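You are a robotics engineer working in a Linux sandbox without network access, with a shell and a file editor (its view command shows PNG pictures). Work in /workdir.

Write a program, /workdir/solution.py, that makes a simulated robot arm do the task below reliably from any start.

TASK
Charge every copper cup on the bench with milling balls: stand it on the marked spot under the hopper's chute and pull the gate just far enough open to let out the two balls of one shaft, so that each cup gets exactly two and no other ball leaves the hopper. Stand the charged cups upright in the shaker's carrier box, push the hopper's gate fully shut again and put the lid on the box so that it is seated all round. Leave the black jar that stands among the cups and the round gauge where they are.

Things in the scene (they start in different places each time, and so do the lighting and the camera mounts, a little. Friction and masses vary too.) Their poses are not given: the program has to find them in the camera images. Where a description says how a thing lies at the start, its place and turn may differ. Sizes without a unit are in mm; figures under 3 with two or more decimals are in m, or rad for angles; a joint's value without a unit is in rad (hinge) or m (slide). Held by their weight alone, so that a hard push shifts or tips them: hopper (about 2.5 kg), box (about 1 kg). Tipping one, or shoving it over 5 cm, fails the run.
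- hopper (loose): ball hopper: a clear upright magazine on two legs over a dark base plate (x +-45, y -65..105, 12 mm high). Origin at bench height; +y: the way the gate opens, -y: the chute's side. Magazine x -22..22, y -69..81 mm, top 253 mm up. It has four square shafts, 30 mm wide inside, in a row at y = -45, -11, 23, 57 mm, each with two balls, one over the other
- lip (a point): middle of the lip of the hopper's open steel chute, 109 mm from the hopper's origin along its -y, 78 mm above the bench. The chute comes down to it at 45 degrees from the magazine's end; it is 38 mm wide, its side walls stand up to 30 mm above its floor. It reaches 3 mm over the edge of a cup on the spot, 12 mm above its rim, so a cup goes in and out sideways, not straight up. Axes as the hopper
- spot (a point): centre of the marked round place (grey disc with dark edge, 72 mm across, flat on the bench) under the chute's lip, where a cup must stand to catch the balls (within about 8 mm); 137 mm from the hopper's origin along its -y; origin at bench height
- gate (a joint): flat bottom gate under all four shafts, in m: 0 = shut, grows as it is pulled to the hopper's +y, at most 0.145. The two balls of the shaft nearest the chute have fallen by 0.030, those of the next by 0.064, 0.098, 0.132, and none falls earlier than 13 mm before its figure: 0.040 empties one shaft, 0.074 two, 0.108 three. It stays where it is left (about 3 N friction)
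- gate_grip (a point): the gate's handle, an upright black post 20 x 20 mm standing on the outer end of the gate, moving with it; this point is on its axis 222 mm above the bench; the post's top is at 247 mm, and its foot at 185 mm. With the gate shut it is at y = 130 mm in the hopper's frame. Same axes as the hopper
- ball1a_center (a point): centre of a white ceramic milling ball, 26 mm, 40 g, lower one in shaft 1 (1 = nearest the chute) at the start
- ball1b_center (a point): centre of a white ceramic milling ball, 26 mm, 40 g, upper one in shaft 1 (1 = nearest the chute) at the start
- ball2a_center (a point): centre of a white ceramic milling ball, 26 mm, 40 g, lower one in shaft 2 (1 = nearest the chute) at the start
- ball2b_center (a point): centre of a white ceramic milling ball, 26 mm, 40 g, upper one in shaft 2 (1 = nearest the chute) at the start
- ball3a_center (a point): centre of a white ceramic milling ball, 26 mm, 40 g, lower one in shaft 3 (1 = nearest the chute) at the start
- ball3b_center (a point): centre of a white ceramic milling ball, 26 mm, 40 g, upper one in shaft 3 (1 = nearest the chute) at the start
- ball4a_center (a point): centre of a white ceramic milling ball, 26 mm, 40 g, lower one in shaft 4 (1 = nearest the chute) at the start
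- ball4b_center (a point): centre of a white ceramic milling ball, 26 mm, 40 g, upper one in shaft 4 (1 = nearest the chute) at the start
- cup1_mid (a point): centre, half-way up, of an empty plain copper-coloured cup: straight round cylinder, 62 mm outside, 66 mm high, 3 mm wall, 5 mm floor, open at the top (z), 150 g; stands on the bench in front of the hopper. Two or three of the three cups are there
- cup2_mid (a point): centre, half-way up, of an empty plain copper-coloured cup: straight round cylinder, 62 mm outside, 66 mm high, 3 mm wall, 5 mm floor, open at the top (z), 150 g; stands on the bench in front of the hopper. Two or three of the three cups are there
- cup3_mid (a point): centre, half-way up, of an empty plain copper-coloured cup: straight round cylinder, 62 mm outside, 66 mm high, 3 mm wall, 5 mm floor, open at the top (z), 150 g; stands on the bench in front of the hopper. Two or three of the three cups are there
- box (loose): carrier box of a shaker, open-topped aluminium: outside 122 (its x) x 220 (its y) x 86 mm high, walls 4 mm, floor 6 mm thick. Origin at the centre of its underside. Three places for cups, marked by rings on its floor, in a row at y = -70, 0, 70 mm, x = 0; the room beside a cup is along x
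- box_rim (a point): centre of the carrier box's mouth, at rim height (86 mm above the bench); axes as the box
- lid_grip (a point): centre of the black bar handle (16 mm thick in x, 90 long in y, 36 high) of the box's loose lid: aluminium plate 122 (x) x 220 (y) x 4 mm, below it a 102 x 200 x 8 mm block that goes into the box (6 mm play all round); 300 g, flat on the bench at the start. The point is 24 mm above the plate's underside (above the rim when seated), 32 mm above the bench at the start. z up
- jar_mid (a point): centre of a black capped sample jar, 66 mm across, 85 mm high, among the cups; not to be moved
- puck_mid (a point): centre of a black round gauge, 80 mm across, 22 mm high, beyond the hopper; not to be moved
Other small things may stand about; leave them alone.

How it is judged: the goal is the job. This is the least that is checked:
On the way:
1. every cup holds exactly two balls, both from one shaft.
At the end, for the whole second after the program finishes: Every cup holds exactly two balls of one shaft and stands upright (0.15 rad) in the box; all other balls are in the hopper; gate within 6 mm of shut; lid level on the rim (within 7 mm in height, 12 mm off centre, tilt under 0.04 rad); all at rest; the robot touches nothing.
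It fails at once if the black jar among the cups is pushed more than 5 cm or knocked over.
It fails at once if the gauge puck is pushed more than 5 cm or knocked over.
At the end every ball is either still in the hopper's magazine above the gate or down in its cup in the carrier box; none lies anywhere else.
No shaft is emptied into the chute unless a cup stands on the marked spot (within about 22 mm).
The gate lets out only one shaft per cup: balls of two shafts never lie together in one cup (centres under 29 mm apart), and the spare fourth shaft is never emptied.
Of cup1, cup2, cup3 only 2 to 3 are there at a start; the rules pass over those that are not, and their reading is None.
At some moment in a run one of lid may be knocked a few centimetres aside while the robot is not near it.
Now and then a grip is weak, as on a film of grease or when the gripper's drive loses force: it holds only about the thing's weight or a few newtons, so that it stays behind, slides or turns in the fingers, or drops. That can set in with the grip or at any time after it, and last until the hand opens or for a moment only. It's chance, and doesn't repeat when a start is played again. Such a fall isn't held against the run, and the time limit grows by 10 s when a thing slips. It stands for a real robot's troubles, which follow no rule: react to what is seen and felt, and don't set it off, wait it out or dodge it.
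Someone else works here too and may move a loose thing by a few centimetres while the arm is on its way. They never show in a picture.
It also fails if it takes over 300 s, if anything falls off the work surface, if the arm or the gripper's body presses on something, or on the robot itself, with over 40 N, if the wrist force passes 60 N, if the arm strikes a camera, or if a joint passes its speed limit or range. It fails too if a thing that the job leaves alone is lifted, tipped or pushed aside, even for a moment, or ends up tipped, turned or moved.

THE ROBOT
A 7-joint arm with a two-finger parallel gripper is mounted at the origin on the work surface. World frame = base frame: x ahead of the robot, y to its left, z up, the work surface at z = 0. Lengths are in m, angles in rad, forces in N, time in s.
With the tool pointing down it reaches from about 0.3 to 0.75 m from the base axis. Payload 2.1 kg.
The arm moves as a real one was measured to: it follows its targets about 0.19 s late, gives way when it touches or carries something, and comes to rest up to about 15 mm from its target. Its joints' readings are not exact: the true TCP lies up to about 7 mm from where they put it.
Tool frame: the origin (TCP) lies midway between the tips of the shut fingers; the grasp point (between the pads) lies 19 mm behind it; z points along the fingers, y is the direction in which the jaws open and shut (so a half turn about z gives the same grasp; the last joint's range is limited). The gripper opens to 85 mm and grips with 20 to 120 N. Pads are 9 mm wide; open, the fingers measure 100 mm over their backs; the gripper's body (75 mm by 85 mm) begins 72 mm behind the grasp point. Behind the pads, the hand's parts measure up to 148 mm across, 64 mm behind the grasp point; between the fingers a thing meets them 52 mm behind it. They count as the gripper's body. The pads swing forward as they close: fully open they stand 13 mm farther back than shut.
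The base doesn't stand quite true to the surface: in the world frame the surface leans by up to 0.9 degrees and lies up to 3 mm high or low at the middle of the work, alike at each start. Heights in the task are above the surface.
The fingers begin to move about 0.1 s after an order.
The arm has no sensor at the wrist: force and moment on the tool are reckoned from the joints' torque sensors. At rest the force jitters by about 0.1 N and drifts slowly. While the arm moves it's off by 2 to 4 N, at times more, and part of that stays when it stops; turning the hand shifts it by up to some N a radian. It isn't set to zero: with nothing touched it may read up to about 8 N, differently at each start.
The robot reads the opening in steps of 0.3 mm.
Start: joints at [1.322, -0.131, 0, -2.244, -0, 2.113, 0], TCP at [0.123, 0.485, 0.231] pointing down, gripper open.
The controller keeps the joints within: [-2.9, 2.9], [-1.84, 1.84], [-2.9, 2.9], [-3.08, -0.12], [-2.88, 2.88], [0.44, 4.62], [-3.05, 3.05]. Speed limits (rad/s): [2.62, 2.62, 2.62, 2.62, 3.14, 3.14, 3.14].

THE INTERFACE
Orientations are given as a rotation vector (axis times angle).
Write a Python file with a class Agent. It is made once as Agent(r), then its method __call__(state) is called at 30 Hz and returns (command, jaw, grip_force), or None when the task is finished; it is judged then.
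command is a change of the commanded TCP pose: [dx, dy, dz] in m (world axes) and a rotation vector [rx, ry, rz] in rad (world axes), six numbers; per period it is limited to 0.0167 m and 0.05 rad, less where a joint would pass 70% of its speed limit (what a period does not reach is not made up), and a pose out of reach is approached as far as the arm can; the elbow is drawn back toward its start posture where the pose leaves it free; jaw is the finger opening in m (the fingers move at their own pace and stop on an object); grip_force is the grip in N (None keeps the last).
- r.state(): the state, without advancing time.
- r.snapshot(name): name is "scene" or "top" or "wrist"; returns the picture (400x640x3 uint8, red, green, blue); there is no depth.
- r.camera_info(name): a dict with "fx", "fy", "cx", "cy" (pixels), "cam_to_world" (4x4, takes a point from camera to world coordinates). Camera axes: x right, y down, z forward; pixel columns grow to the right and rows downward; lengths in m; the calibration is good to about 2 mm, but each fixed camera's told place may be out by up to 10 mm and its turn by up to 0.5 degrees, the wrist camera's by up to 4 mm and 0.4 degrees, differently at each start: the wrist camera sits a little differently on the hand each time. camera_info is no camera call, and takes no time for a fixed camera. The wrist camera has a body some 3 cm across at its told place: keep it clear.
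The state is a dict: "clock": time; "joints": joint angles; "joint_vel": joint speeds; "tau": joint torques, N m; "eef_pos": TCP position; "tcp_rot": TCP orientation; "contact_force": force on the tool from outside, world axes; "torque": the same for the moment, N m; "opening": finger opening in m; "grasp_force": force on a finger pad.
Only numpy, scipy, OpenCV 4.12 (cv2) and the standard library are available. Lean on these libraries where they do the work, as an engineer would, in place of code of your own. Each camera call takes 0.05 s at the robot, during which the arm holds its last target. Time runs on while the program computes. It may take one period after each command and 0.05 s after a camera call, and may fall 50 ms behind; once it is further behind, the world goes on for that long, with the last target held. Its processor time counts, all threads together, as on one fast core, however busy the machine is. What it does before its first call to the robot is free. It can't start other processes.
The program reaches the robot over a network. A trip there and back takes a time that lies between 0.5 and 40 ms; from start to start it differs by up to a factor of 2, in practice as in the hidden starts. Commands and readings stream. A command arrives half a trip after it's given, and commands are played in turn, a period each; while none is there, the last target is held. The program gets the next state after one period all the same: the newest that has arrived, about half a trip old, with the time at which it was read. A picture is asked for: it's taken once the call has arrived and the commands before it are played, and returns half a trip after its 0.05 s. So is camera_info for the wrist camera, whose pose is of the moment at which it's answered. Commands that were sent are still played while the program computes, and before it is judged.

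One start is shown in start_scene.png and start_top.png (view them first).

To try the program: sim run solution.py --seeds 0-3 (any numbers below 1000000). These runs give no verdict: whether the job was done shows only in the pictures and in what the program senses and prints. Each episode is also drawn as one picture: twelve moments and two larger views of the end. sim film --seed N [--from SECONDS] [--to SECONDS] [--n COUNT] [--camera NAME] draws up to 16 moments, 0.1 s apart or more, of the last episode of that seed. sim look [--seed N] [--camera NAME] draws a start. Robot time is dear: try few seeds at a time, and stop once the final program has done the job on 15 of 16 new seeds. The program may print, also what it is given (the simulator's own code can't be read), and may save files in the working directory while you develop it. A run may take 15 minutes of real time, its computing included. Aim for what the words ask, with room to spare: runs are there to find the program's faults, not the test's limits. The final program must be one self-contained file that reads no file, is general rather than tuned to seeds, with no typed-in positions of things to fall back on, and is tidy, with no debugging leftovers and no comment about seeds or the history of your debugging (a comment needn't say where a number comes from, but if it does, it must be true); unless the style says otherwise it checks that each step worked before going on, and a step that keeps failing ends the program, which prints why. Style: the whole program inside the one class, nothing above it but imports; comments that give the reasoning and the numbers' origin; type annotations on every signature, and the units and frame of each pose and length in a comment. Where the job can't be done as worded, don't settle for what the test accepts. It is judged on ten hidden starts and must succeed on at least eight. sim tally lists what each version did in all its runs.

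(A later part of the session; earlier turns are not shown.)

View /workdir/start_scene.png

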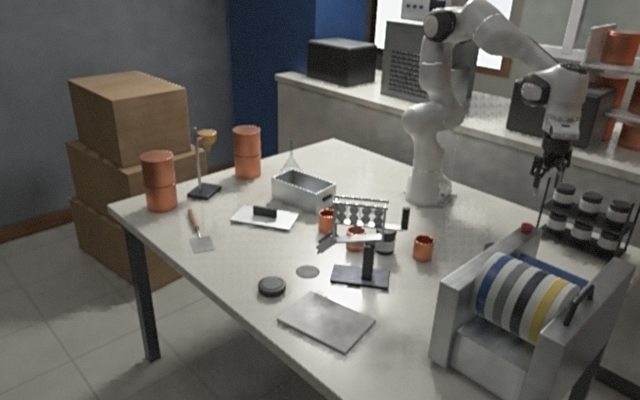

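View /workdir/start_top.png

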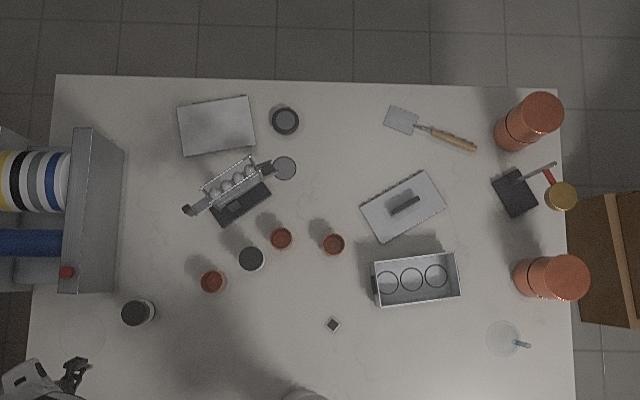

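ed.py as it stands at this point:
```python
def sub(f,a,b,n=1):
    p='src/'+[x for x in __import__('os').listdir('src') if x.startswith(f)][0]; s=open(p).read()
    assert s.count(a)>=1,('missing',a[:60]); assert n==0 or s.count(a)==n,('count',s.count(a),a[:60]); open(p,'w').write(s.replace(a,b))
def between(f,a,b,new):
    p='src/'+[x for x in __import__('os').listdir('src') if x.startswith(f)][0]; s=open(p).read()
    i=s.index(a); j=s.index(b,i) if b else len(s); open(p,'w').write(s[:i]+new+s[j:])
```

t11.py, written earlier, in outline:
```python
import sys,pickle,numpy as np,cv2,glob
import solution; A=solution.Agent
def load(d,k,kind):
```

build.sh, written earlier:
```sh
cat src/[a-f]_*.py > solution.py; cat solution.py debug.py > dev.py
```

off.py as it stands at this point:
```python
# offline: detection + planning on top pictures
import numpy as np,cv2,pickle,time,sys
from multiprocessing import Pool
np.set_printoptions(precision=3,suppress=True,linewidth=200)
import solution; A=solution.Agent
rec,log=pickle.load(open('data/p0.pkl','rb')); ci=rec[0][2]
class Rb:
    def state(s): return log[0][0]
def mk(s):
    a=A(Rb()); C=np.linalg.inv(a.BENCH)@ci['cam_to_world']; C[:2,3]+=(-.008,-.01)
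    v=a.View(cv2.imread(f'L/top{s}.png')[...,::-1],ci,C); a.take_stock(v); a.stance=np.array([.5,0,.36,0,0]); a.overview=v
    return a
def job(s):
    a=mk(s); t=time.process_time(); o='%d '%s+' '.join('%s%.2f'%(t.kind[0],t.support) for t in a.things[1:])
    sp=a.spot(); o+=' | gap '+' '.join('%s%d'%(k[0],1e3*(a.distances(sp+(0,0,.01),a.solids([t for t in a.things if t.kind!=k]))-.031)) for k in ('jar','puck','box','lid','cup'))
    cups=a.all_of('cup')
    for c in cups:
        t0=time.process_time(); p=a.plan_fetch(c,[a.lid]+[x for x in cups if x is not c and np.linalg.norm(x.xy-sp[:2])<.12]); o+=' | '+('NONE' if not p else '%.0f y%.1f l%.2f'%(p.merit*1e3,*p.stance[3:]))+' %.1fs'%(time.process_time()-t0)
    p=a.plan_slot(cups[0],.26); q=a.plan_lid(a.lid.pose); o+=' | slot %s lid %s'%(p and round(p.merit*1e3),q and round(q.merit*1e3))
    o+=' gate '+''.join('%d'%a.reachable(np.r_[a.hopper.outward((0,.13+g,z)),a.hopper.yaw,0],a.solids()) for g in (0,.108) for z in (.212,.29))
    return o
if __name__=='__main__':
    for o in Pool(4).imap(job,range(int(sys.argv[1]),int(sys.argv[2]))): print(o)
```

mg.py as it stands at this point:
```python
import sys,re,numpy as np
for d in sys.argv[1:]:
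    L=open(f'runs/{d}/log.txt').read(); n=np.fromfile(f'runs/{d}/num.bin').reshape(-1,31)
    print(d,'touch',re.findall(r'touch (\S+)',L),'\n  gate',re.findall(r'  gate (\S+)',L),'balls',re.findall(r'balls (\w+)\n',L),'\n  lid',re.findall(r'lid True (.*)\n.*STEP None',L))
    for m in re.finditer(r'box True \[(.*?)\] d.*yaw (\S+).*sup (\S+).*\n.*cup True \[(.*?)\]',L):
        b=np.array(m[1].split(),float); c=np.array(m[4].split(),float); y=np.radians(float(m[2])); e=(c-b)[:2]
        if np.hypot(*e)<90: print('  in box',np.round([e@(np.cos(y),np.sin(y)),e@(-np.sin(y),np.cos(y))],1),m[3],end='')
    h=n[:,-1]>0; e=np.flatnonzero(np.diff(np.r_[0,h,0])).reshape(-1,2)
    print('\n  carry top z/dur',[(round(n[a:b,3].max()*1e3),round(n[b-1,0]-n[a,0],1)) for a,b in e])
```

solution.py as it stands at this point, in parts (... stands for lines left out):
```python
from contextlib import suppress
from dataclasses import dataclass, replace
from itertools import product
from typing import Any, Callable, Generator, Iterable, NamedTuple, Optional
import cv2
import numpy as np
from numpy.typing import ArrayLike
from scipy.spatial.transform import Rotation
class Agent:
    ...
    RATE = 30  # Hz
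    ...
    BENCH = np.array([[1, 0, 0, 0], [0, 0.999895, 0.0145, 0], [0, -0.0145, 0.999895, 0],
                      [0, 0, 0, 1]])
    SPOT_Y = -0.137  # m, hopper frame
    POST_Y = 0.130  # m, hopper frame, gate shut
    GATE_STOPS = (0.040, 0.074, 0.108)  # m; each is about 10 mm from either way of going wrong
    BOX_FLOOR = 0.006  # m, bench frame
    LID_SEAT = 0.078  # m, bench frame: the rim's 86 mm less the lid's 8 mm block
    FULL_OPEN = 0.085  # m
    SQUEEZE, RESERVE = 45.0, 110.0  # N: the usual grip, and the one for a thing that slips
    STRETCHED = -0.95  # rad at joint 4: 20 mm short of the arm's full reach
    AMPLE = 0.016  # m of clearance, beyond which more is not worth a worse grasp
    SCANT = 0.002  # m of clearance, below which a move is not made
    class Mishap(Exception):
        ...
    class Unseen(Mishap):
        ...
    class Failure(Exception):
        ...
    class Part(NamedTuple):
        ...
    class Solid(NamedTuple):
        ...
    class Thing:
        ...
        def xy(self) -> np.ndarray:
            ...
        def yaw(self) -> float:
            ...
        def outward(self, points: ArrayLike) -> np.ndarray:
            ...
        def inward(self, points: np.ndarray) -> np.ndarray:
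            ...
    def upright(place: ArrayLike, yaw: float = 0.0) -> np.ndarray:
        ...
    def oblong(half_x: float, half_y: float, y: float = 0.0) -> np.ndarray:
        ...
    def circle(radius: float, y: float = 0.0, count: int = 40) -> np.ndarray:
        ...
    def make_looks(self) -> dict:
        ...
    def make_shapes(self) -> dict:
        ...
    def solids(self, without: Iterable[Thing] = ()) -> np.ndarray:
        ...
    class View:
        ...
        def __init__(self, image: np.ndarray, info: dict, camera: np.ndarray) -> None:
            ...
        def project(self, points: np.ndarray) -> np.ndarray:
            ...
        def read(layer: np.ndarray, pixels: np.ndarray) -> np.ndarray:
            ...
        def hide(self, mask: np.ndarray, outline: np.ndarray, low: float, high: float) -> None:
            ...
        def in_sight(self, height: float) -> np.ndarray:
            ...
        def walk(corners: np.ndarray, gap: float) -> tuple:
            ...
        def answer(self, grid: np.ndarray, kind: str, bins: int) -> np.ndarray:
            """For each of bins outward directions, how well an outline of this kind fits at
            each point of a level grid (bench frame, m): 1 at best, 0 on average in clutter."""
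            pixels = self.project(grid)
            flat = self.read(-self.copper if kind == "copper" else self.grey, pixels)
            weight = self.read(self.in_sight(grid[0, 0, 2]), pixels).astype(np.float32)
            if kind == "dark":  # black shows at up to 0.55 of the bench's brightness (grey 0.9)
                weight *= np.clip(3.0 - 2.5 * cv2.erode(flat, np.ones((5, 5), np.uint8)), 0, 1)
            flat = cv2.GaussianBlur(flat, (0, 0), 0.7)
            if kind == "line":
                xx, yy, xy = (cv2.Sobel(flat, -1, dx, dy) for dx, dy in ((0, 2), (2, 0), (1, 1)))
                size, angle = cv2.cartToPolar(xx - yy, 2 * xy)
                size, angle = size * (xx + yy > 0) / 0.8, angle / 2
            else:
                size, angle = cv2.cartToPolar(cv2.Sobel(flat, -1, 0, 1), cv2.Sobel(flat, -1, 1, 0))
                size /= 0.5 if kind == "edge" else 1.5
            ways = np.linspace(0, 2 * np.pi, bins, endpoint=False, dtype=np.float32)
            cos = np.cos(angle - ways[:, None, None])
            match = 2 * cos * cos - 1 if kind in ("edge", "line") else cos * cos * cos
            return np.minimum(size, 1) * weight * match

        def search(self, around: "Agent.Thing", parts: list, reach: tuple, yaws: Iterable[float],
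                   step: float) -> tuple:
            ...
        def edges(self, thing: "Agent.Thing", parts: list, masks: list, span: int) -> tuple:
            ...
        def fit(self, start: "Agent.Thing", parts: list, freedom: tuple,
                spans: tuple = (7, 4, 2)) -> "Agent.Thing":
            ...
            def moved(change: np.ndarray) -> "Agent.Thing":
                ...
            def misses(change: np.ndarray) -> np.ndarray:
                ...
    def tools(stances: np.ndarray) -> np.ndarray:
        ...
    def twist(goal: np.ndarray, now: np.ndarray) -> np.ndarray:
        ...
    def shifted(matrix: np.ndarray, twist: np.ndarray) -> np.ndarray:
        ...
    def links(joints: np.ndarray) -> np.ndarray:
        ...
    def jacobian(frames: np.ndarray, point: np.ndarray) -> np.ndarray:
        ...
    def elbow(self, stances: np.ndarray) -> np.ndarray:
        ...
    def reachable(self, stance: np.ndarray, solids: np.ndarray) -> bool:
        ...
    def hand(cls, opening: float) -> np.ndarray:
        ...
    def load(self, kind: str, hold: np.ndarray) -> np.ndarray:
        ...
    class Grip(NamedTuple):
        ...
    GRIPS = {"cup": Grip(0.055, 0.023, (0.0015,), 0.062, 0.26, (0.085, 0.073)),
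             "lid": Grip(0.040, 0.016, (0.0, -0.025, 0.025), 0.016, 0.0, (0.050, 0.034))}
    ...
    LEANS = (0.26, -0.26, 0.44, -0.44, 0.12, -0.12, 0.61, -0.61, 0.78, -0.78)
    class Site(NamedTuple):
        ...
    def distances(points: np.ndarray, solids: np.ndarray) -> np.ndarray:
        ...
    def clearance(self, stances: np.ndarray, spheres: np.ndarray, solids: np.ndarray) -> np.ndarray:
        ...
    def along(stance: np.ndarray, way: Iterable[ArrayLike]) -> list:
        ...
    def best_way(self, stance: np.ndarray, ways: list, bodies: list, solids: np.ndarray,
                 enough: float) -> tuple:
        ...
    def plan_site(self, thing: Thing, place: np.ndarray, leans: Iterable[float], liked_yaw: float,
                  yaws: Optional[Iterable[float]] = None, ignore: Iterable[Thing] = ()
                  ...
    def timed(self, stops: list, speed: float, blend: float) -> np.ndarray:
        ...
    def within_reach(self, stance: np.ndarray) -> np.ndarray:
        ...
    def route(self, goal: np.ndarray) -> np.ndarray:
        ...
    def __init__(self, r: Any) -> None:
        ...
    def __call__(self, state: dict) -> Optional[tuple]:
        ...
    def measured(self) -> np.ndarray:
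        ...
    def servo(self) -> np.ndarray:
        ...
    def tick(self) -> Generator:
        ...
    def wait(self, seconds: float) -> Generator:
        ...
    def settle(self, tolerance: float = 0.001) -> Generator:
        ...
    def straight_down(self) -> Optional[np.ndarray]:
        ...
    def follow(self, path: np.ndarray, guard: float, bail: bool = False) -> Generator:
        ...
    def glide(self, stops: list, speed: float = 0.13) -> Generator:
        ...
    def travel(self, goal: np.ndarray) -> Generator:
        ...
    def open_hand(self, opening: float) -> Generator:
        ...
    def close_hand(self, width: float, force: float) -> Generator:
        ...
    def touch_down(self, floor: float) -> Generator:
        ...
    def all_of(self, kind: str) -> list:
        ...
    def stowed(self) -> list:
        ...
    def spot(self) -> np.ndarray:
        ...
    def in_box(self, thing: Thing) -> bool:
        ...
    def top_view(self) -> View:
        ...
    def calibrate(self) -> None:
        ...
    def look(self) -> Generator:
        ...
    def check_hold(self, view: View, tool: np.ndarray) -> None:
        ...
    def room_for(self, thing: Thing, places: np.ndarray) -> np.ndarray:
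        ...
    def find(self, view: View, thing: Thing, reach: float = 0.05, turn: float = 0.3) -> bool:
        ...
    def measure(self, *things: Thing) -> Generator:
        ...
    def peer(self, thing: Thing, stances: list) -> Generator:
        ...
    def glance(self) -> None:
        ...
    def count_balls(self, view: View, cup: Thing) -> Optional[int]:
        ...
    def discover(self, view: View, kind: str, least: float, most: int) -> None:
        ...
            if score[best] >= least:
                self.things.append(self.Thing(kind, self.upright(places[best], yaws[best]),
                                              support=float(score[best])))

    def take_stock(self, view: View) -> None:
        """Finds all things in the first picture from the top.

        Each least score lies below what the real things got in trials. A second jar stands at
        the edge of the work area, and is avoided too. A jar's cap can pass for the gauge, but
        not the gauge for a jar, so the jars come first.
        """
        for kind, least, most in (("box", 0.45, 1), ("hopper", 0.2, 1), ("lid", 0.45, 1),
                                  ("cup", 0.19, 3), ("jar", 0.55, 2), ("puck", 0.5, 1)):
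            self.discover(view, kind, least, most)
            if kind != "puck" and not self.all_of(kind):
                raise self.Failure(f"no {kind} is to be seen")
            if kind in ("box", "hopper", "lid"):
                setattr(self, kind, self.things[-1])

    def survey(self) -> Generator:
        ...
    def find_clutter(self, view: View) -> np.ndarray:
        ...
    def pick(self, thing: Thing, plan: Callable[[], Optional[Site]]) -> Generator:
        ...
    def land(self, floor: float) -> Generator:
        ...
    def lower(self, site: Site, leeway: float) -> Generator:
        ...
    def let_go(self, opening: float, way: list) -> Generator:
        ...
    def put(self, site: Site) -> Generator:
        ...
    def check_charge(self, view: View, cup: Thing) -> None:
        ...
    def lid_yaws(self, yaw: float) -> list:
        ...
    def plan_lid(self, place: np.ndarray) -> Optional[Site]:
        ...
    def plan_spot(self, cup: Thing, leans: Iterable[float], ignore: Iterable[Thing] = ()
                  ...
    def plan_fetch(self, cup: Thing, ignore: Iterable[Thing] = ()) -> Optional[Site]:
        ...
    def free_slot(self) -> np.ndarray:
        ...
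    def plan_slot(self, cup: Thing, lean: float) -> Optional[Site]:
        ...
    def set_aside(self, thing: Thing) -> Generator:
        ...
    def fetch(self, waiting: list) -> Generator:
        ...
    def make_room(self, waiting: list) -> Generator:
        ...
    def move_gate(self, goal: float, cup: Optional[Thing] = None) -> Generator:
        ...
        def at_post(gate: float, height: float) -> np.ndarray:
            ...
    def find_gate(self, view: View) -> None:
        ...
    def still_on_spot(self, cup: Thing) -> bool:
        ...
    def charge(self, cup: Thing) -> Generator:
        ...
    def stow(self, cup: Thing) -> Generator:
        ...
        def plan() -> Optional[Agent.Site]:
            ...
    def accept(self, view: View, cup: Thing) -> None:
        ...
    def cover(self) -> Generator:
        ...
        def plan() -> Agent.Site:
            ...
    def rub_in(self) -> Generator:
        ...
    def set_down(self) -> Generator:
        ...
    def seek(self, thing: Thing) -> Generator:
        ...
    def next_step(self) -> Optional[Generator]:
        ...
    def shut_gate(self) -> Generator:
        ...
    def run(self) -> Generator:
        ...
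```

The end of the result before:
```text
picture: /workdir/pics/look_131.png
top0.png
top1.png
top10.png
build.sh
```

```bash
cd /workdir && for s in $(seq 200 299); do p=$(sim look --seed $s --camera top | awk '{print $2}'); cp $p L/top$s.png; done; python3 -c "
import cv2; print(cv2.imread('/workdir/L/top299.png').shape)"
cat > t19.py <<'E'
from off import *
def job(s):
    a=mk(s); v=a.overview; n=len(a.things); cups=[round(c.support,2) for c in a.all_of('cup')]
    a.discover(v,'cup',-1,1); nxt=a.things.pop(); pk=a.all_of('puck'); J=a.all_of('jar')
    bad=not(len(pk)==1 and pk[0].xy[0]>.68 and len(J)==2 and len(cups)>=2)
    return s,bad,cups,round(nxt.support,2),round(a.hopper.support,2),round(a.box.support,2),round(a.lid.support,2),round(min(j.support for j in J),2)
if __name__=='__main__':
    R=Pool(4).map(job,[*range(100),*range(200,300)])
    print('bad',[r for r in R if r[1]]); print('cups',sorted((min(r[2]),r[0]) for r in R)[:8]); print('next',sorted((r[3],r[0],len(r[2])) for r in R)[-8:])
    for i,k in ((4,'hopper'),(5,'box'),(6,'lid'),(7,'jar')): print(k,sorted((r[i],r[0]) for r in R)[:5])
E
OMP_NUM_THREADS=1 python3 t19.py; OMP_NUM_THREADS=1 python3 off.py 200 300 > o200.txt; grep -i "none" o200.txt; grep -v "gate 1111" o200.txt | wc -l
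```

```text
(400, 640, 3)
1
multiprocessing.pool.RemoteTraceback: 
"""
Traceback (most recent call last):
  File "/workdir/t19.py", line 3, in job
    a=mk(s); v=a.overview; n=len(a.things); cups=[round(c.support,2) for c in a.all_of('cup')]
  File "/workdir/off.py", line 11, in mk
    v=a.View(cv2.imread(f'L/top{s}.png')[...,::-1],ci,C); a.take_stock(v); a.stance=np.array([.5,0,.36,0,0]); a.overview=v
                                                          ~~~~~~~~~~~~^^^
  File "/workdir/solution.py", line 1164, in take_stock
    raise self.Failure(f"no {kind} is to be seen")
solution.Agent.Failure: no lid is to be seen
"""

The above exception was the direct cause of the following exception:

Traceback (most recent call last):
  File "/workdir/t19.py", line 8, in <module>
    R=Pool(4).map(job,[*range(100),*range(200,300)])
solution.Agent.Failure: no lid is to be seen
multiprocessing.pool.RemoteTraceback: 
"""
Traceback (most recent call last):
  File "/workdir/off.py", line 14, in job
    a=mk(s); t=time.process_time(); o='%d '%s+' '.join('%s%.2f'%(t.kind[0],t.support) for t in a.things[1:])
  File "/workdir/off.py", line 11, in mk
    v=a.View(cv2.imread(f'L/top{s}.png')[...,::-1],ci,C); a.take_stock(v); a.stance=np.array([.5,0,.36,0,0]); a.overview=v
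                                                          ~~~~~~~~~~~~^^^
  File "/workdir/solution.py", line 1164, in take_stock
    raise self.Failure(f"no {kind} is to be seen")
solution.Agent.Failure: no lid is to be seen
"""

The above exception was the direct cause of the following exception:

Traceback (most recent call last):
  File "/workdir/off.py", line 23, in <module>
    for o in Pool(4).imap(job,range(int(sys.argv[1]),int(sys.argv[2]))): print(o)
             ~~~~~~~~~~~~^^^^^^^^^^^^^^^^^^^^^^^^^^^^^^^^^^^^^^^^^^^^^^
solution.Agent.Failure: no lid is to be seen
```

```bash
cd /workdir && python3 - <<'E'
s=open('off.py').read()
s=s.replace("def mk(s):\n    a=A(Rb());","def mk(s):\n    a=A(Rb()); _d=a.discover\n    if LOOSE: a.discover=lambda v,k,l,m: _d(v,k,0.05 if k in('box','hopper','lid') else l,m)\n   ").replace("class Rb","LOOSE=True\nclass Rb")
open('off.py','w').write(s)
E
OMP_NUM_THREADS=1 python3 t19.py; OMP_NUM_THREADS=1 python3 off.py 200 300 > o200.txt; grep -i "none" o200.txt; grep -v "gate 1111" o200.txt | wc -l
```

```text
bad [(41, True, [0.4, 0.32], 0.07, 0.51, 0.77, 0.81, 0.9)]
cups [(0.22, 19), (0.23, 79), (0.24, 17), (0.24, 36), (0.25, 34), (0.27, 227), (0.28, 86), (0.28, 219)]
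next [(0.11, 67, 3), (0.11, 75, 3), (0.11, 212, 2), (0.11, 230, 2), (0.12, 56, 3), (0.12, 76, 3), (0.12, 84, 3), (0.18, 274, 2)]
hopper [(0.35, 79), (0.35, 235), (0.35, 272), (0.36, 19), (0.37, 22)]
box [(0.55, 71), (0.59, 266), (0.6, 268), (0.61, 56), (0.62, 26)]
lid [(0.43, 217), (0.52, 71), (0.56, 232), (0.57, 63), (0.58, 79)]
jar [(0.58, 79), (0.74, 205), (0.76, 250), (0.79, 275), (0.8, 30)]
9
```

```bash
cd /workdir && cat > t20.py <<'E'
from off import *
ims=[]
for s in map(int,sys.argv[1:]):
    a=mk(s); a.discover(a.overview,'cup',-1,1); im=cv2.imread(f'L/top{s}.png'); im=(255*(im/255)**.7).astype('u1'); im=cv2.resize(im,None,fx=2,fy=2,interpolation=cv2.INTER_CUBIC)
    for t in a.things[1:]:
        for p in a.looks[t.kind]: cv2.polylines(im,[(2*a.overview.project(t.outward(np.c_[p.outline,0*p.outline[:,0]+p.high]))).astype(np.int32)],True,(0,255,0))
        cv2.putText(im,'%s%.2f'%(t.kind[0],t.support),tuple((2*a.overview.project(t.pose[:3,3])).astype(int).tolist()),0,.5,(0,0,255))
    ims.append(im[150:750,200:1150])
cv2.imwrite('m.png',np.vstack([np.hstack(ims[:2]),np.hstack(ims[2:])]))
E
python3 t20.py 217 274 41 79;  grep -v "gate 1111" o200.txt | cut -c1-200; awk '{for(i=1;i<=NF;i++) if($i=="gap"){j=substr($(i+1),2)+0;p=substr($(i+2),2)+0;b=substr($(i+3),2)+0; if(j<25||p<25||b<25) print $1,$(i+1),$(i+2),$(i+3)}}' o200.txt
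```

View /workdir/m.png

```text
212 b0.76 h0.47 l0.62 c0.47 c0.42 j0.99 j0.93 p0.78 | gap j69 p69 b69 l21 c32 | 12 y-1.8 l0.26 0.1s | 12 y-1.8 l0.26 0.1s | slot 1 lid 16 gate 1110
223 b0.75 h0.49 l0.82 c0.68 c0.61 c0.57 j0.99 j0.92 p0.92 | gap j69 p69 b69 l69 c6 | 12 y-1.9 l0.26 0.1s | 12 y-1.9 l0.26 0.1s | 12 y-1.9 l0.26 0.1s | slot 1 lid 15 gate 1110
224 b0.76 h0.47 l0.73 c0.32 c0.28 j0.95 j0.88 p0.87 | gap j69 p54 b69 l69 c69 | 12 y-1.5 l0.26 0.1s | 12 y-1.5 l0.26 0.1s | slot 1 lid 15 gate 1100
227 b0.74 h0.41 l0.73 c0.35 c0.27 j0.98 j0.85 p0.78 | gap j69 p69 b69 l-33 c69 | 12 y-1.6 l0.26 0.1s | 12 y-1.6 l0.26 0.1s | slot 1 lid 16 gate 1110
234 b0.71 h0.45 l0.78 c0.56 c0.48 j0.98 j0.86 p0.91 | gap j69 p50 b69 l4 c69 | 12 y-1.4 l0.26 0.0s | 12 y-1.4 l0.26 0.0s | slot 1 lid 15 gate 1110
243 b0.69 h0.54 l0.79 c0.57 c0.57 c0.50 j0.98 j0.92 p0.90 | gap j69 p36 b69 l34 c69 | 12 y-1.3 l0.26 0.1s | 12 y-1.3 l0.26 0.0s | 12 y-1.3 l0.26 0.0s | slot 1 lid 15 gate 1110
250 b0.71 h0.39 l0.75 c0.42 c0.34 c0.33 j0.90 j0.76 p0.89 | gap j69 p69 b69 l-13 c69 | 12 y-1.7 l0.26 0.1s | 12 y-1.7 l0.26 0.1s | 12 y-1.7 l0.26 0.1s | slot 1 lid 15 gate 1110
267 b0.65 h0.51 l0.85 c0.57 c0.48 c0.46 j0.98 j0.93 p0.91 | gap j69 p69 b69 l69 c58 | 12 y-1.8 l0.26 0.1s | 12 y-1.8 l0.26 0.1s | 12 y-1.8 l0.26 0.1s | slot 1 lid 15 gate 1100
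294 b0.77 h0.57 l0.85 c0.45 c0.44 c0.39 j0.98 j0.94 p0.86 | gap j69 p12 b69 l69 c69 | 12 y-1.3 l0.26 0.1s | 12 y-1.3 l0.26 0.1s | 12 y-1.3 l0.26 0.0s | slot 2 lid 15 gate 1110
200 j13 p69 b69
215 j69 p24 b69
240 j23 p69 b69
246 j22 p69 b69
276 j-2 p69 b69
294 j69 p12 b69
```

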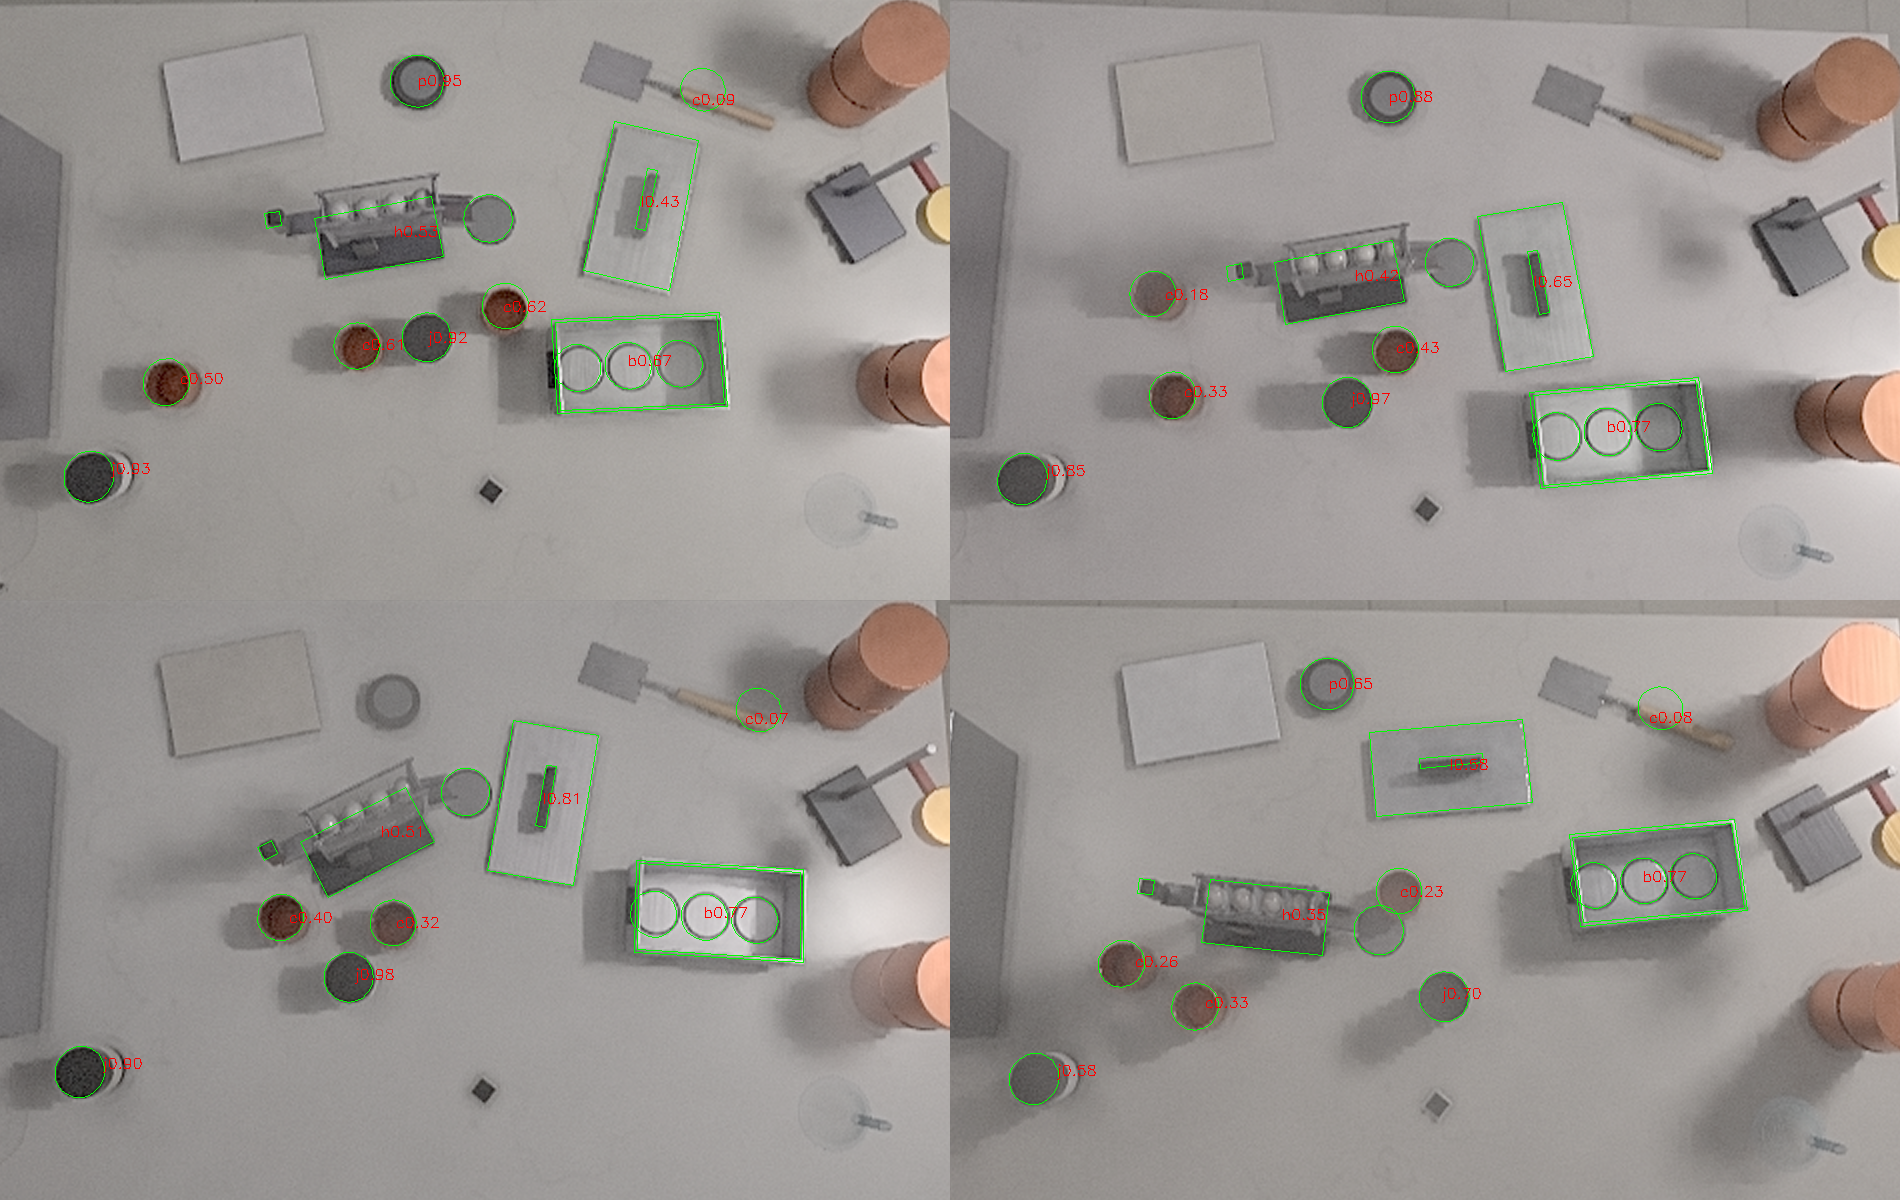

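```bash
cd /workdir && cat > p11.py <<'E'
from ed import *
sub('b','''                size /= 0.5 if kind == "edge" else 1.5
''','''                size /= 1.5 if kind == "dark" else 0.5  # haze can leave a cup with little colour
''')
E
python3 p11.py; sh build.sh
cat > t19.py <<'E'
from off import *
def job(s):
    a=mk(s); v=a.overview; a.things=[t for t in a.things if t.kind not in('cup','puck')]
    a.discover(v,'cup',-1,4); cups=[round(c.support,2) for c in a.all_of('cup')]; a.things=[t for t in a.things if t.kind!='cup' or t.support>.27]
    a.discover(v,'puck',-1,2); pk=a.all_of('puck');
    J=a.all_of('jar'); a.things=[t for t in a.things if t.kind!='puck']; a.discover(v,'jar',-1,1)
    return s,cups,[round(p.support,2) for p in pk],pk[0].xy[0]>.68,round(a.things[-1].support,2)
if __name__=='__main__':
    R=Pool(4).map(job,[*range(100),*range(200,300)])
    c=sorted((x,r[0]) for r in R for x in r[1]); print([x for x in c if .17<x[0]<.45])
    print('puck',sorted((r[2][0],r[0]) for r in R)[:5],'next',sorted((r[2][1],r[0]) for r in R)[-5:],[r[0] for r in R if not r[3]],'nextjar',sorted((r[4],r[0]) for r in R)[-5:])
E
OMP_NUM_THREADS=1 python3 t19.py
```

```text
[(0.18, 41), (0.18, 89), (0.18, 203), (0.18, 222), (0.18, 224), (0.18, 228), (0.18, 249), (0.18, 269), (0.18, 271), (0.18, 278), (0.19, 6), (0.19, 24), (0.19, 28), (0.19, 32), (0.19, 35), (0.19, 48), (0.19, 77), (0.19, 204), (0.19, 210), (0.19, 247), (0.19, 259), (0.19, 266), (0.19, 272), (0.19, 277), (0.19, 278), (0.19, 283), (0.19, 289), (0.19, 293), (0.2, 7), (0.2, 63), (0.2, 73), (0.2, 206), (0.2, 219), (0.2, 226), (0.2, 228), (0.2, 240), (0.2, 248), (0.2, 251), (0.2, 255), (0.2, 266), (0.2, 287), (0.21, 2), (0.21, 30), (0.21, 32), (0.21, 40), (0.21, 59), (0.21, 60), (0.21, 65), (0.21, 68), (0.21, 89), (0.21, 90), (0.21, 97), (0.21, 218), (0.21, 224), (0.21, 226), (0.21, 231), (0.21, 232), (0.21, 234), (0.21, 245), (0.21, 258), (0.21, 260), (0.21, 264), (0.21, 281), (0.22, 17), (0.22, 31), (0.22, 41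), (0.22, 45), (0.22, 50), (0.22, 51), (0.22, 55), (0.22, 58), (0.22, 59), (0.22, 60), (0.22, 71), (0.22, 86), (0.22, 88), (0.22, 92), (0.22, 94), (0.22, 95), (0.22, 96), (0.22, 200), (0.22, 220), (0.22, 240), (0.22, 245), (0.22, 249), (0.22, 261), (0.22, 270), (0.22, 274), (0.22, 280), (0.22, 281), (0.22, 291), (0.22, 295), (0.22, 296), (0.22, 297), (0.23, 0), (0.23, 2), (0.23, 6), (0.23, 11), (0.23, 15), (0.23, 18), (0.23, 37), (0.23, 57), (0.23, 62), (0.23, 74), (0.23, 77), (0.23, 79), (0.23, 83), (0.23, 88), (0.23, 91), (0.23, 99), (0.23, 207), (0.23, 208), (0.23, 211), (0.23, 221), (0.23, 234), (0.23, 250), (0.23, 257), (0.23, 260), (0.23, 270), (0.23, 288), (0.23, 291), (0.23, 298), (0.24, 5), (0.24, 5), (0.24, 8), (0.24, 23), (0.24, 24), (0.24, 29), (0.24, 34), (0.24, 36), (0.24, 63), (0.24, 65), (0.24, 93), (0.24, 97), (0.24, 209), (0.24, 213), (0.24, 220), (0.24, 236), (0.24, 238), (0.24, 239), (0.24, 239), (0.24, 246), (0.24, 255), (0.24, 256), (0.24, 256), (0.24, 257), (0.24, 258), (0.24, 261), (0.24, 262), (0.24, 263), (0.24, 264), (0.24, 282), (0.24, 289), (0.24, 290), (0.24, 292), (0.24, 294), (0.24, 295), (0.24, 296), (0.25, 4), (0.25, 7), (0.25, 11), (0.25, 14), (0.25, 16), (0.25, 21), (0.25, 26), (0.25, 27), (0.25, 30), (0.25, 39), (0.25, 42), (0.25, 43), (0.25, 44), (0.25, 46), (0.25, 46), (0.25, 49), (0.25, 53), (0.25, 55), (0.25, 61), (0.25, 66), (0.25, 66), (0.25, 69), (0.25, 70), (0.25, 78), (0.25, 85), (0.25, 91), (0.25, 96), (0.25, 210), (0.25, 211), (0.25, 215), (0.25, 216), (0.25, 217), (0.25, 223), (0.25, 225), (0.25, 227), (0.25, 227), (0.25, 229), (0.25, 235), (0.25, 236), (0.25, 238), (0.25, 246), (0.25, 253), (0.25, 254), (0.25, 265), (0.25, 267), (0.25, 268), (0.25, 268), (0.25, 273), (0.25, 276), (0.25, 283), (0.25, 286), (0.25, 298), (0.26, 0), (0.26, 1), (0.26, 3), (0.26, 13), (0.26, 19), (0.26, 22), (0.26, 38), (0.26, 43), (0.26, 44), (0.26, 69), (0.26, 72), (0.26, 81), (0.26, 82), (0.26, 87), (0.26, 205), (0.26, 205), (0.26, 212),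 (0.26, 225), (0.26, 230), (0.26, 233), (0.26, 237), (0.26, 241), (0.26, 244), (0.26, 271), (0.26, 273), (0.26, 284), (0.26, 285), (0.26, 293), (0.26, 299), (0.27, 12), (0.27, 33), (0.27, 64), (0.27, 80), (0.27, 98), (0.27, 98), (0.27, 99), (0.27, 212), (0.27, 218), (0.27, 241), (0.27, 242), (0.27, 243), (0.27, 277), (0.28, 25), (0.28, 47), (0.28, 67), (0.28, 75), (0.28, 84), (0.28, 201), (0.28, 230), (0.28, 279), (0.29, 1), (0.29, 9), (0.29, 10), (0.29, 56), (0.29, 76), (0.3, 18)]
puck [(0.42, 41), (0.65, 79), (0.72, 275), (0.72, 296), (0.74, 97)] next [(0.4, 298), (0.41, 0), (0.41, 233), (0.42, 2), (0.43, 56)] [41] nextjar [(0.5, 215), (0.5, 271), (0.51, 31), (0.51, 243), (0.54, 257)]
```

```bash
cd /workdir && cat > p12.py <<'E'
from ed import *
sub('e','(("box", 0.45, 1), ("hopper", 0.2, 1), ("lid", 0.45, 1),','(("box", 0.3, 1), ("hopper", 0.2, 1), ("lid", 0.25, 1),')
sub('e','("cup", 0.19, 3)','("cup", 0.38, 3)')
sub('e','''        Each least score lies below what the real things got in trials. A second jar stands at
        the edge of the work area, and is avoided too. A jar's cap can pass for the gauge, but
        not the gauge for a jar, so the jars come first.
''','''        The least scores come from 200 trial pictures, where cups got 0.45 or more and other
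        things 0.3 at most as cups. A second jar stands at the edge of the work area, and is
        avoided too. A jar can pass for the gauge, but not the other way, so jars come first.
''')
E
python3 p12.py; sh build.sh
cat > t21.py <<'E'
from t11 import *
import re,time
rng=np.random.default_rng(0); N=0; bad=0
for d in sys.argv[1:]:
  for l in open(f'runs/{d}/log.txt'):
    m=re.search(r'find (\d+) (cup) True \[(.*?)\].*sup (\S+)',l)
    if not m or float(m[4])<.6: continue
    im,v,th=load(d,m[1],m[2]); P=np.array(m[3].split(),float)/1e3
    if np.linalg.norm(P-th.pose[:3,3])>.005: continue
    sol=v.solids; a.looks=LK; a.solids=lambda w=(): sol; a.box=None; a.in_box=lambda t: P[1]<-.17; a.room_for=lambda t,p: np.ones(p.shape[:-1],bool)
    v.tcp=None if v.camera[2,3]>1 else np.zeros(3)
    for i in range(2):
        an=rng.uniform(0,7); t=A.Thing('cup',A.upright(P+.022*np.r_[np.cos(an),np.sin(an),0])); a.things=[t]; ok=a.find(v,t); N+=1
        e=np.linalg.norm(t.xy-P[:2])
        if not ok or e>.003: bad+=1; print(d,m[1],'top' if v.tcp is None else 'wrist',ok,round(e*1e3,1),round(t.support,2),m[4])
print(N,bad)
E
OMP_NUM_THREADS=1 python3 t21.py 228676975 228675732 226877588 229356593 226877879
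```

```text
228676975 3 wrist True 4.8 0.65 0.66
228676975 3 wrist True 4.8 0.65 0.66
228676975 72 wrist True 71.3 0.61 1.00
228675732 3 wrist True 6.3 0.82 0.82
228675732 3 wrist True 6.4 0.79 0.82
228675732 9 wrist False 22.0 0.0 1.00
228675732 9 wrist False 22.0 0.0 1.00
228675732 20 top True 4.3 0.69 0.63
228675732 28 wrist False 22.0 0.0 1.00
228675732 28 wrist False 22.0 0.0 1.00
228675732 47 wrist False 22.0 0.0 1.00
228675732 47 wrist False 22.0 0.0 1.00
228675732 51 wrist False 22.0 0.0 1.00
228675732 51 wrist False 22.0 0.0 1.00
228675732 61 wrist False 22.0 0.0 0.98
226877588 3 wrist True 3.5 0.86 1.00
226877588 3 wrist True 3.5 0.9 1.00
226877588 9 wrist False 22.0 0.0 1.00
226877588 9 wrist False 22.0 0.0 1.00
226877588 13 wrist False 22.0 0.0 1.00
226877588 16 top True 3.4 0.69 0.75
226877588 16 top True 3.2 0.69 0.75
226877588 24 top False 22.0 0.0 0.60
226877588 29 wrist False 22.0 0.0 1.00
226877588 29 wrist False 22.0 0.0 1.00
226877588 35 wrist False 22.0 0.0 1.00
226877588 35 wrist False 22.0 0.0 1.00
226877588 37 wrist False 22.0 0.0 1.00
226877588 37 wrist False 22.0 0.0 1.00
226877588 42 top True 3.0 0.68 0.65
226877588 50 wrist False 22.0 0.0 1.00
226877588 50 wrist False 22.0 0.0 1.00
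226877588 58 wrist False 22.0 0.0 1.00
226877588 58 wrist False 22.0 0.0 1.00
226877588 61 top True 3.5 0.61 0.67
226877588 64 wrist False 22.0 0.0 1.00
226877588 64 wrist False 22.0 0.0 1.00
226877588 67 wrist False 22.0 0.0 1.00
226877588 67 wrist False 22.0 0.0 1.00
226877588 71 wrist True 69.6 0.56 0.97
226877588 71 wrist True 69.7 0.58 0.97
229356593 10 wrist False 22.0 0.0 1.00
229356593 10 wrist False 22.0 0.0 1.00
229356593 26 wrist False 22.0 0.0 1.00
226877879 3 wrist True 5.0 0.9 0.97
226877879 3 wrist True 5.0 0.9 0.97
226877879 3 wrist True 5.3 0.9 0.97
226877879 3 wrist True 5.3 0.87 0.97
226877879 6 wrist False 22.0 0.0 1.00
226877879 6 wrist False 22.0 0.0 1.00
226877879 10 wrist False 22.0 0.0 1.00
226877879 10 wrist False 22.0 0.0 1.00
226877879 13 top True 3.9 0.67 0.74
226877879 25 top True 4.1 0.57 0.83
226877879 25 top True 3.2 0.68 0.83
226877879 30 wrist False 22.0 0.0 1.00
226877879 30 wrist False 22.0 0.0 1.00
226877879 36 wrist False 22.0 0.0 1.00
226877879 36 wrist False 22.0 0.0 1.00
226877879 69 wrist False 22.0 0.0 1.00
226877879 69 wrist False 22.0 0.0 1.00
226877879 72 top True 3.0 0.48 0.68
226877879 75 wrist False 22.0 0.0 1.00
226877879 75 wrist False 22.0 0.0 1.00
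226877879 79 wrist False 22.0 0.0 1.00
294 65
```

```bash
cd /workdir && cp solution.py /tmp/keep.py; sed -i 's/size \/= 1.5 if kind == "dark" else 0.5/size \/= 0.5 if kind == "edge" else 1.5/' solution.py; OMP_NUM_THREADS=1 python3 t21.py 228676975 228675732 226877588 229356593 226877879 | grep -v "True [3-6]\.[0-9] "; cp /tmp/keep.py solution.py
cat > t22.py <<'E'
from t11 import *
o=[]
for d,k in (('226877588',50),('226877879',6),('229356593',10),('226877588',71)):
    im,v,th=load(d,k,'cup'); s,y,pl=v.search(A.Thing('cup',A.upright((*th.xy,0))),LK['cup'],(.05,.05),[0.],.002); i=np.unravel_index(s.argmax(),s.shape); print(s.max(),(pl[i]-th.pose[:3,3])*1e3,s[25,25])
    o.append(np.hstack([im[...,::-1],np.repeat(np.clip(v.copper*150,0,255)[...,None],3,2),cv2.resize(np.repeat(np.clip(s*300,0,255)[...,None],3,2),(400,400))]))
cv2.imwrite('m.png',np.vstack(o).astype('u1'))
E
python3 t22.py
```

View /workdir/m.png

```text
228676975 72 wrist True 71.2 0.61 1.00
226877588 71 wrist True 69.6 0.56 0.97
226877588 71 wrist True 69.7 0.58 0.97
294 17
0.35835525 [  2.   -10.     1.59] 0.10307846
0.39175853 [-4.   -8.    2.67] 0.16702092
0.25409433 [ -6.   -10.     3.83] 0.07082277
0.20116486 [ 0.    0.   -0.03] 0.20116486
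```

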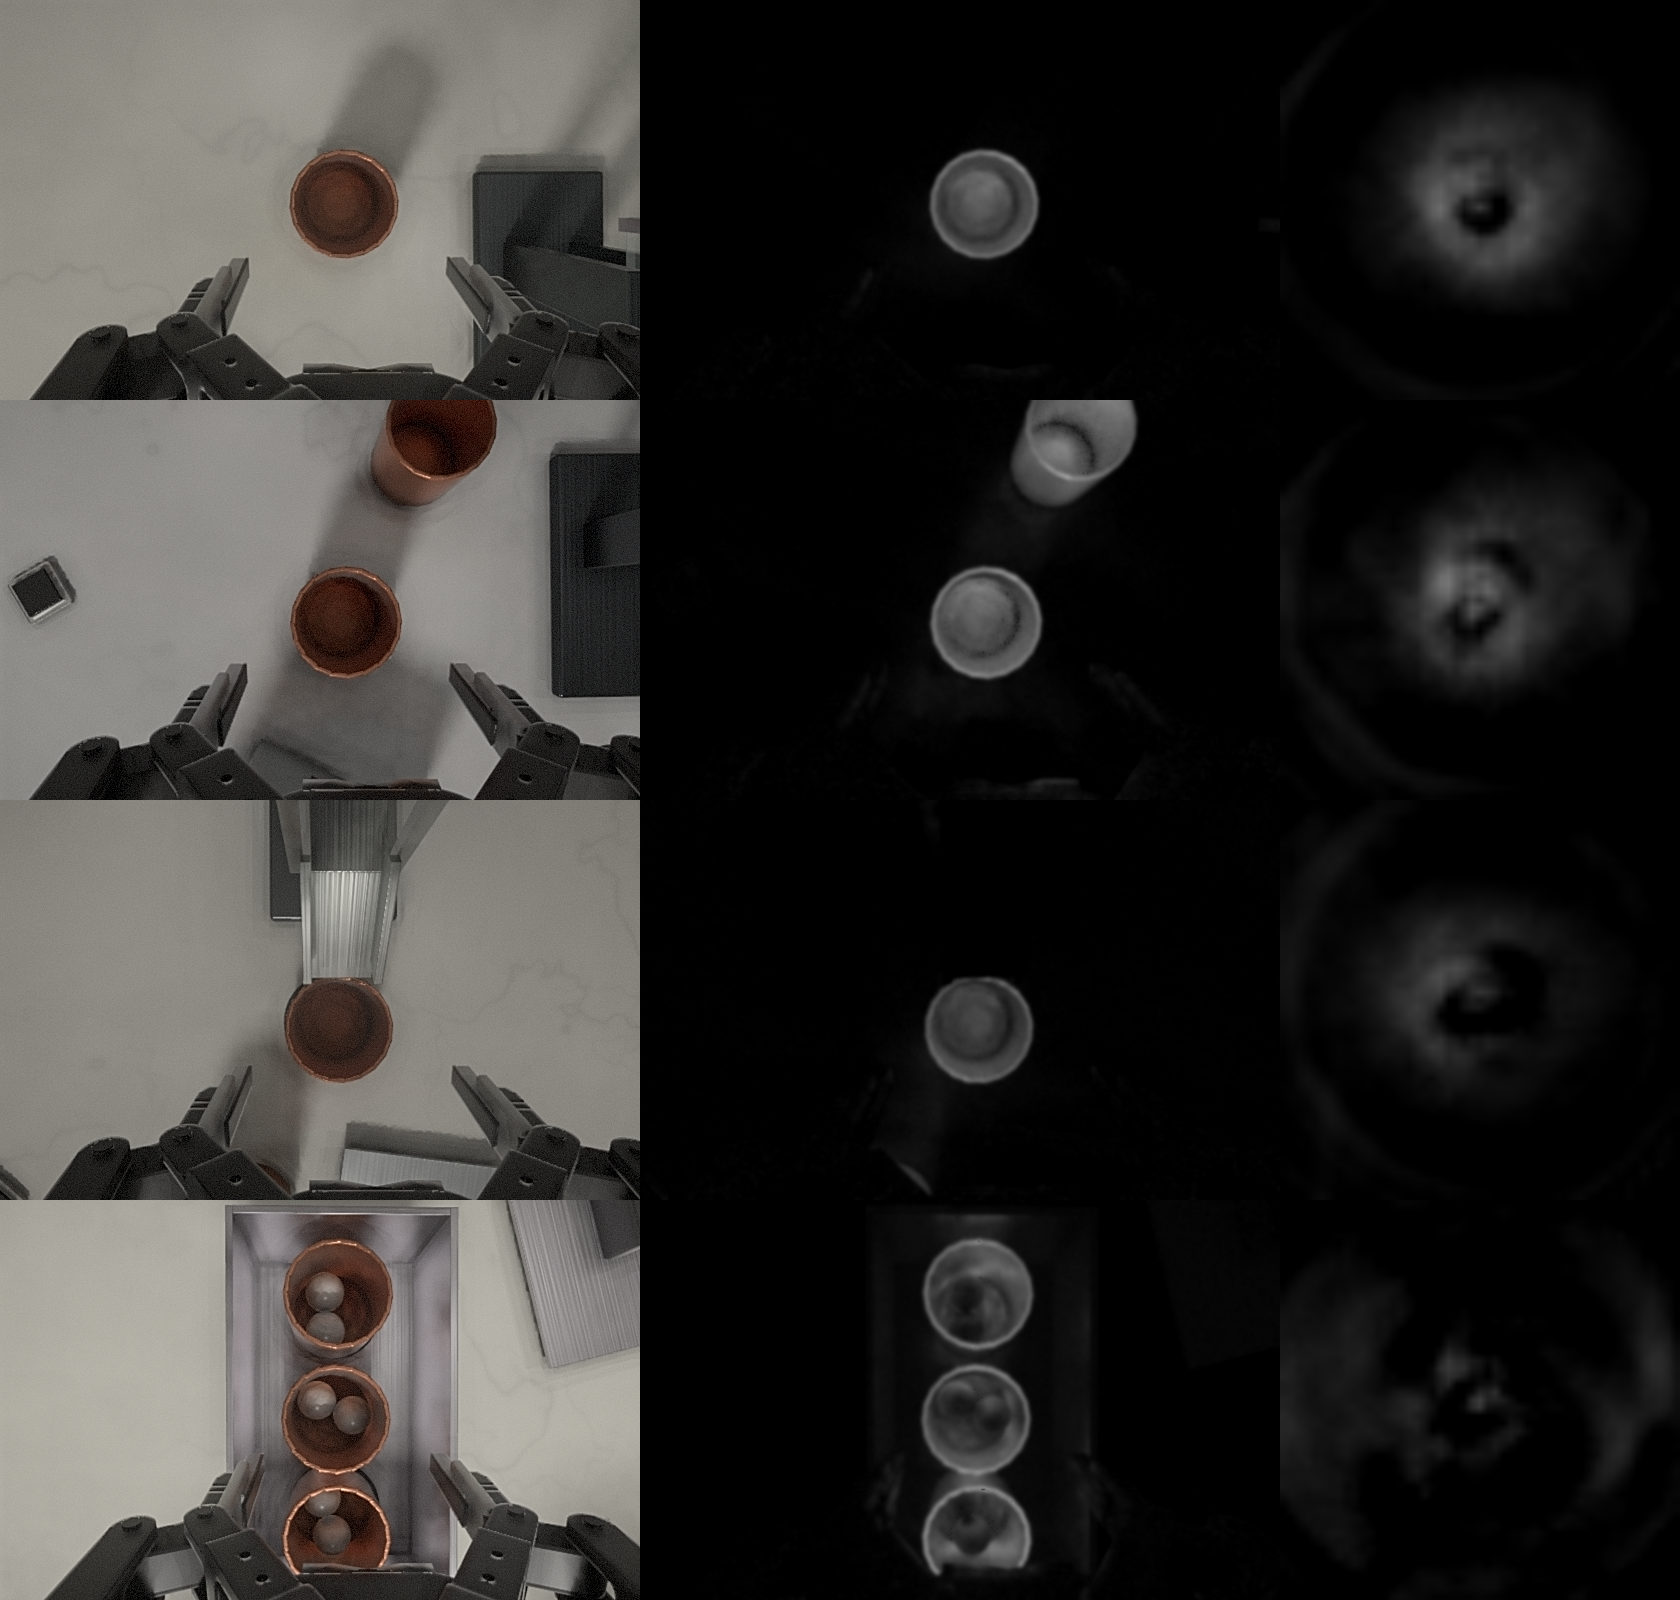

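```bash
cd /workdir && cat > p13.py <<'E'
from ed import *
sub('b','''                size /= 1.5 if kind == "dark" else 0.5  # haze can leave a cup with little colour
''','''                # A patch of haze in the top picture can leave a cup with little colour.
                size /= 0.5 if kind == "edge" or kind == "copper" and self.tcp is None else 1.5
''')
E
python3 p13.py; sh build.sh; OMP_NUM_THREADS=1 python3 t21.py 228676975 228675732 226877588 229356593 226877879 | grep -v "True [3-6]\.[0-9] "; sim run dev.py --seeds 224,276,274,32 2>&1 | tail -50
```

```text
228676975 72 wrist True 71.2 0.61 1.00
226877588 24 top False 22.0 0.0 0.60
226877588 71 wrist True 69.6 0.56 0.97
226877588 71 wrist True 69.7 0.58 0.97
294 23
seed 224: ran (124.59 s, 6.72 s of it while the program computed)
  peaks (forces smoothed over 0.04 s; joint_speed as a share of its limit): {'wrist_N': 17.0, 'joint_speed': 0.46}; upsets: ['lid knocked at 60.2 s']
  printed:
    DIR /workdir/runs/23075632416
    79 s: the grip on the cup is weak; trying again
    Done: 2 cups charged and boxed, gate shut, lid seated.
seed 276: ran (31.22 s, 4.53 s of it while the program computed)
  peaks (forces smoothed over 0.04 s; joint_speed as a share of its limit): {'wrist_N': 11.67, 'joint_speed': 0.38}; upsets: ['lid knocked at 26.8 s', 'cup1 was moved 28 mm at 27.4 s']
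  printed:
    DIR /workdir/runs/23075592355
    30 s: the cup is no longer on the spot; trying again
    Stopped: something that must stay where it is leaves no room on the spot
seed 274: ran (16.23 s, 3.88 s of it while the program computed)
  peaks (forces smoothed over 0.04 s; joint_speed as a share of its limit): {'wrist_N': 1.73, 'joint_speed': 0.27}
  printed:
    DIR /workdir/runs/23075581341
    10 s: a cup holds 2 balls instead of 0; trying again
    11 s: a cup holds 2 balls instead of 0; trying again
    12 s: a cup holds 2 balls instead of 0; trying again
    13 s: a cup holds 2 balls instead of 0; trying again
    14 s: a cup holds 2 balls instead of 0; trying again
    Stopped: six tries brought no progress; last, a cup holds 2 balls instead of 0
seed 32: ran (187.86 s, 22.29 s of it while the program computed)
  peaks (forces smoothed over 0.04 s; joint_speed as a share of its limit): {'wrist_N': 27.98, 'joint_speed': 0.54}; upsets: ['lid knocked at 26.8 s']
  printed:
    DIR /workdir/runs/23075633336
    24 s: the hand ran into something (13 N); trying again
    67 s: the cup came down 0.006 m too high; trying again
    105 s: the cup is no longer on the spot; trying again
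    Done: 2 cups charged and boxed, gate shut, lid seated.
seed 32 drawn, picture: /workdir/pics/film_33_32.png
seed 224 drawn, picture: /workdir/pics/film_33_224.png
seed 274 drawn, picture: /workdir/pics/film_33_274.png
seed 276 drawn, picture: /workdir/pics/film_33_276.png
4 run
```

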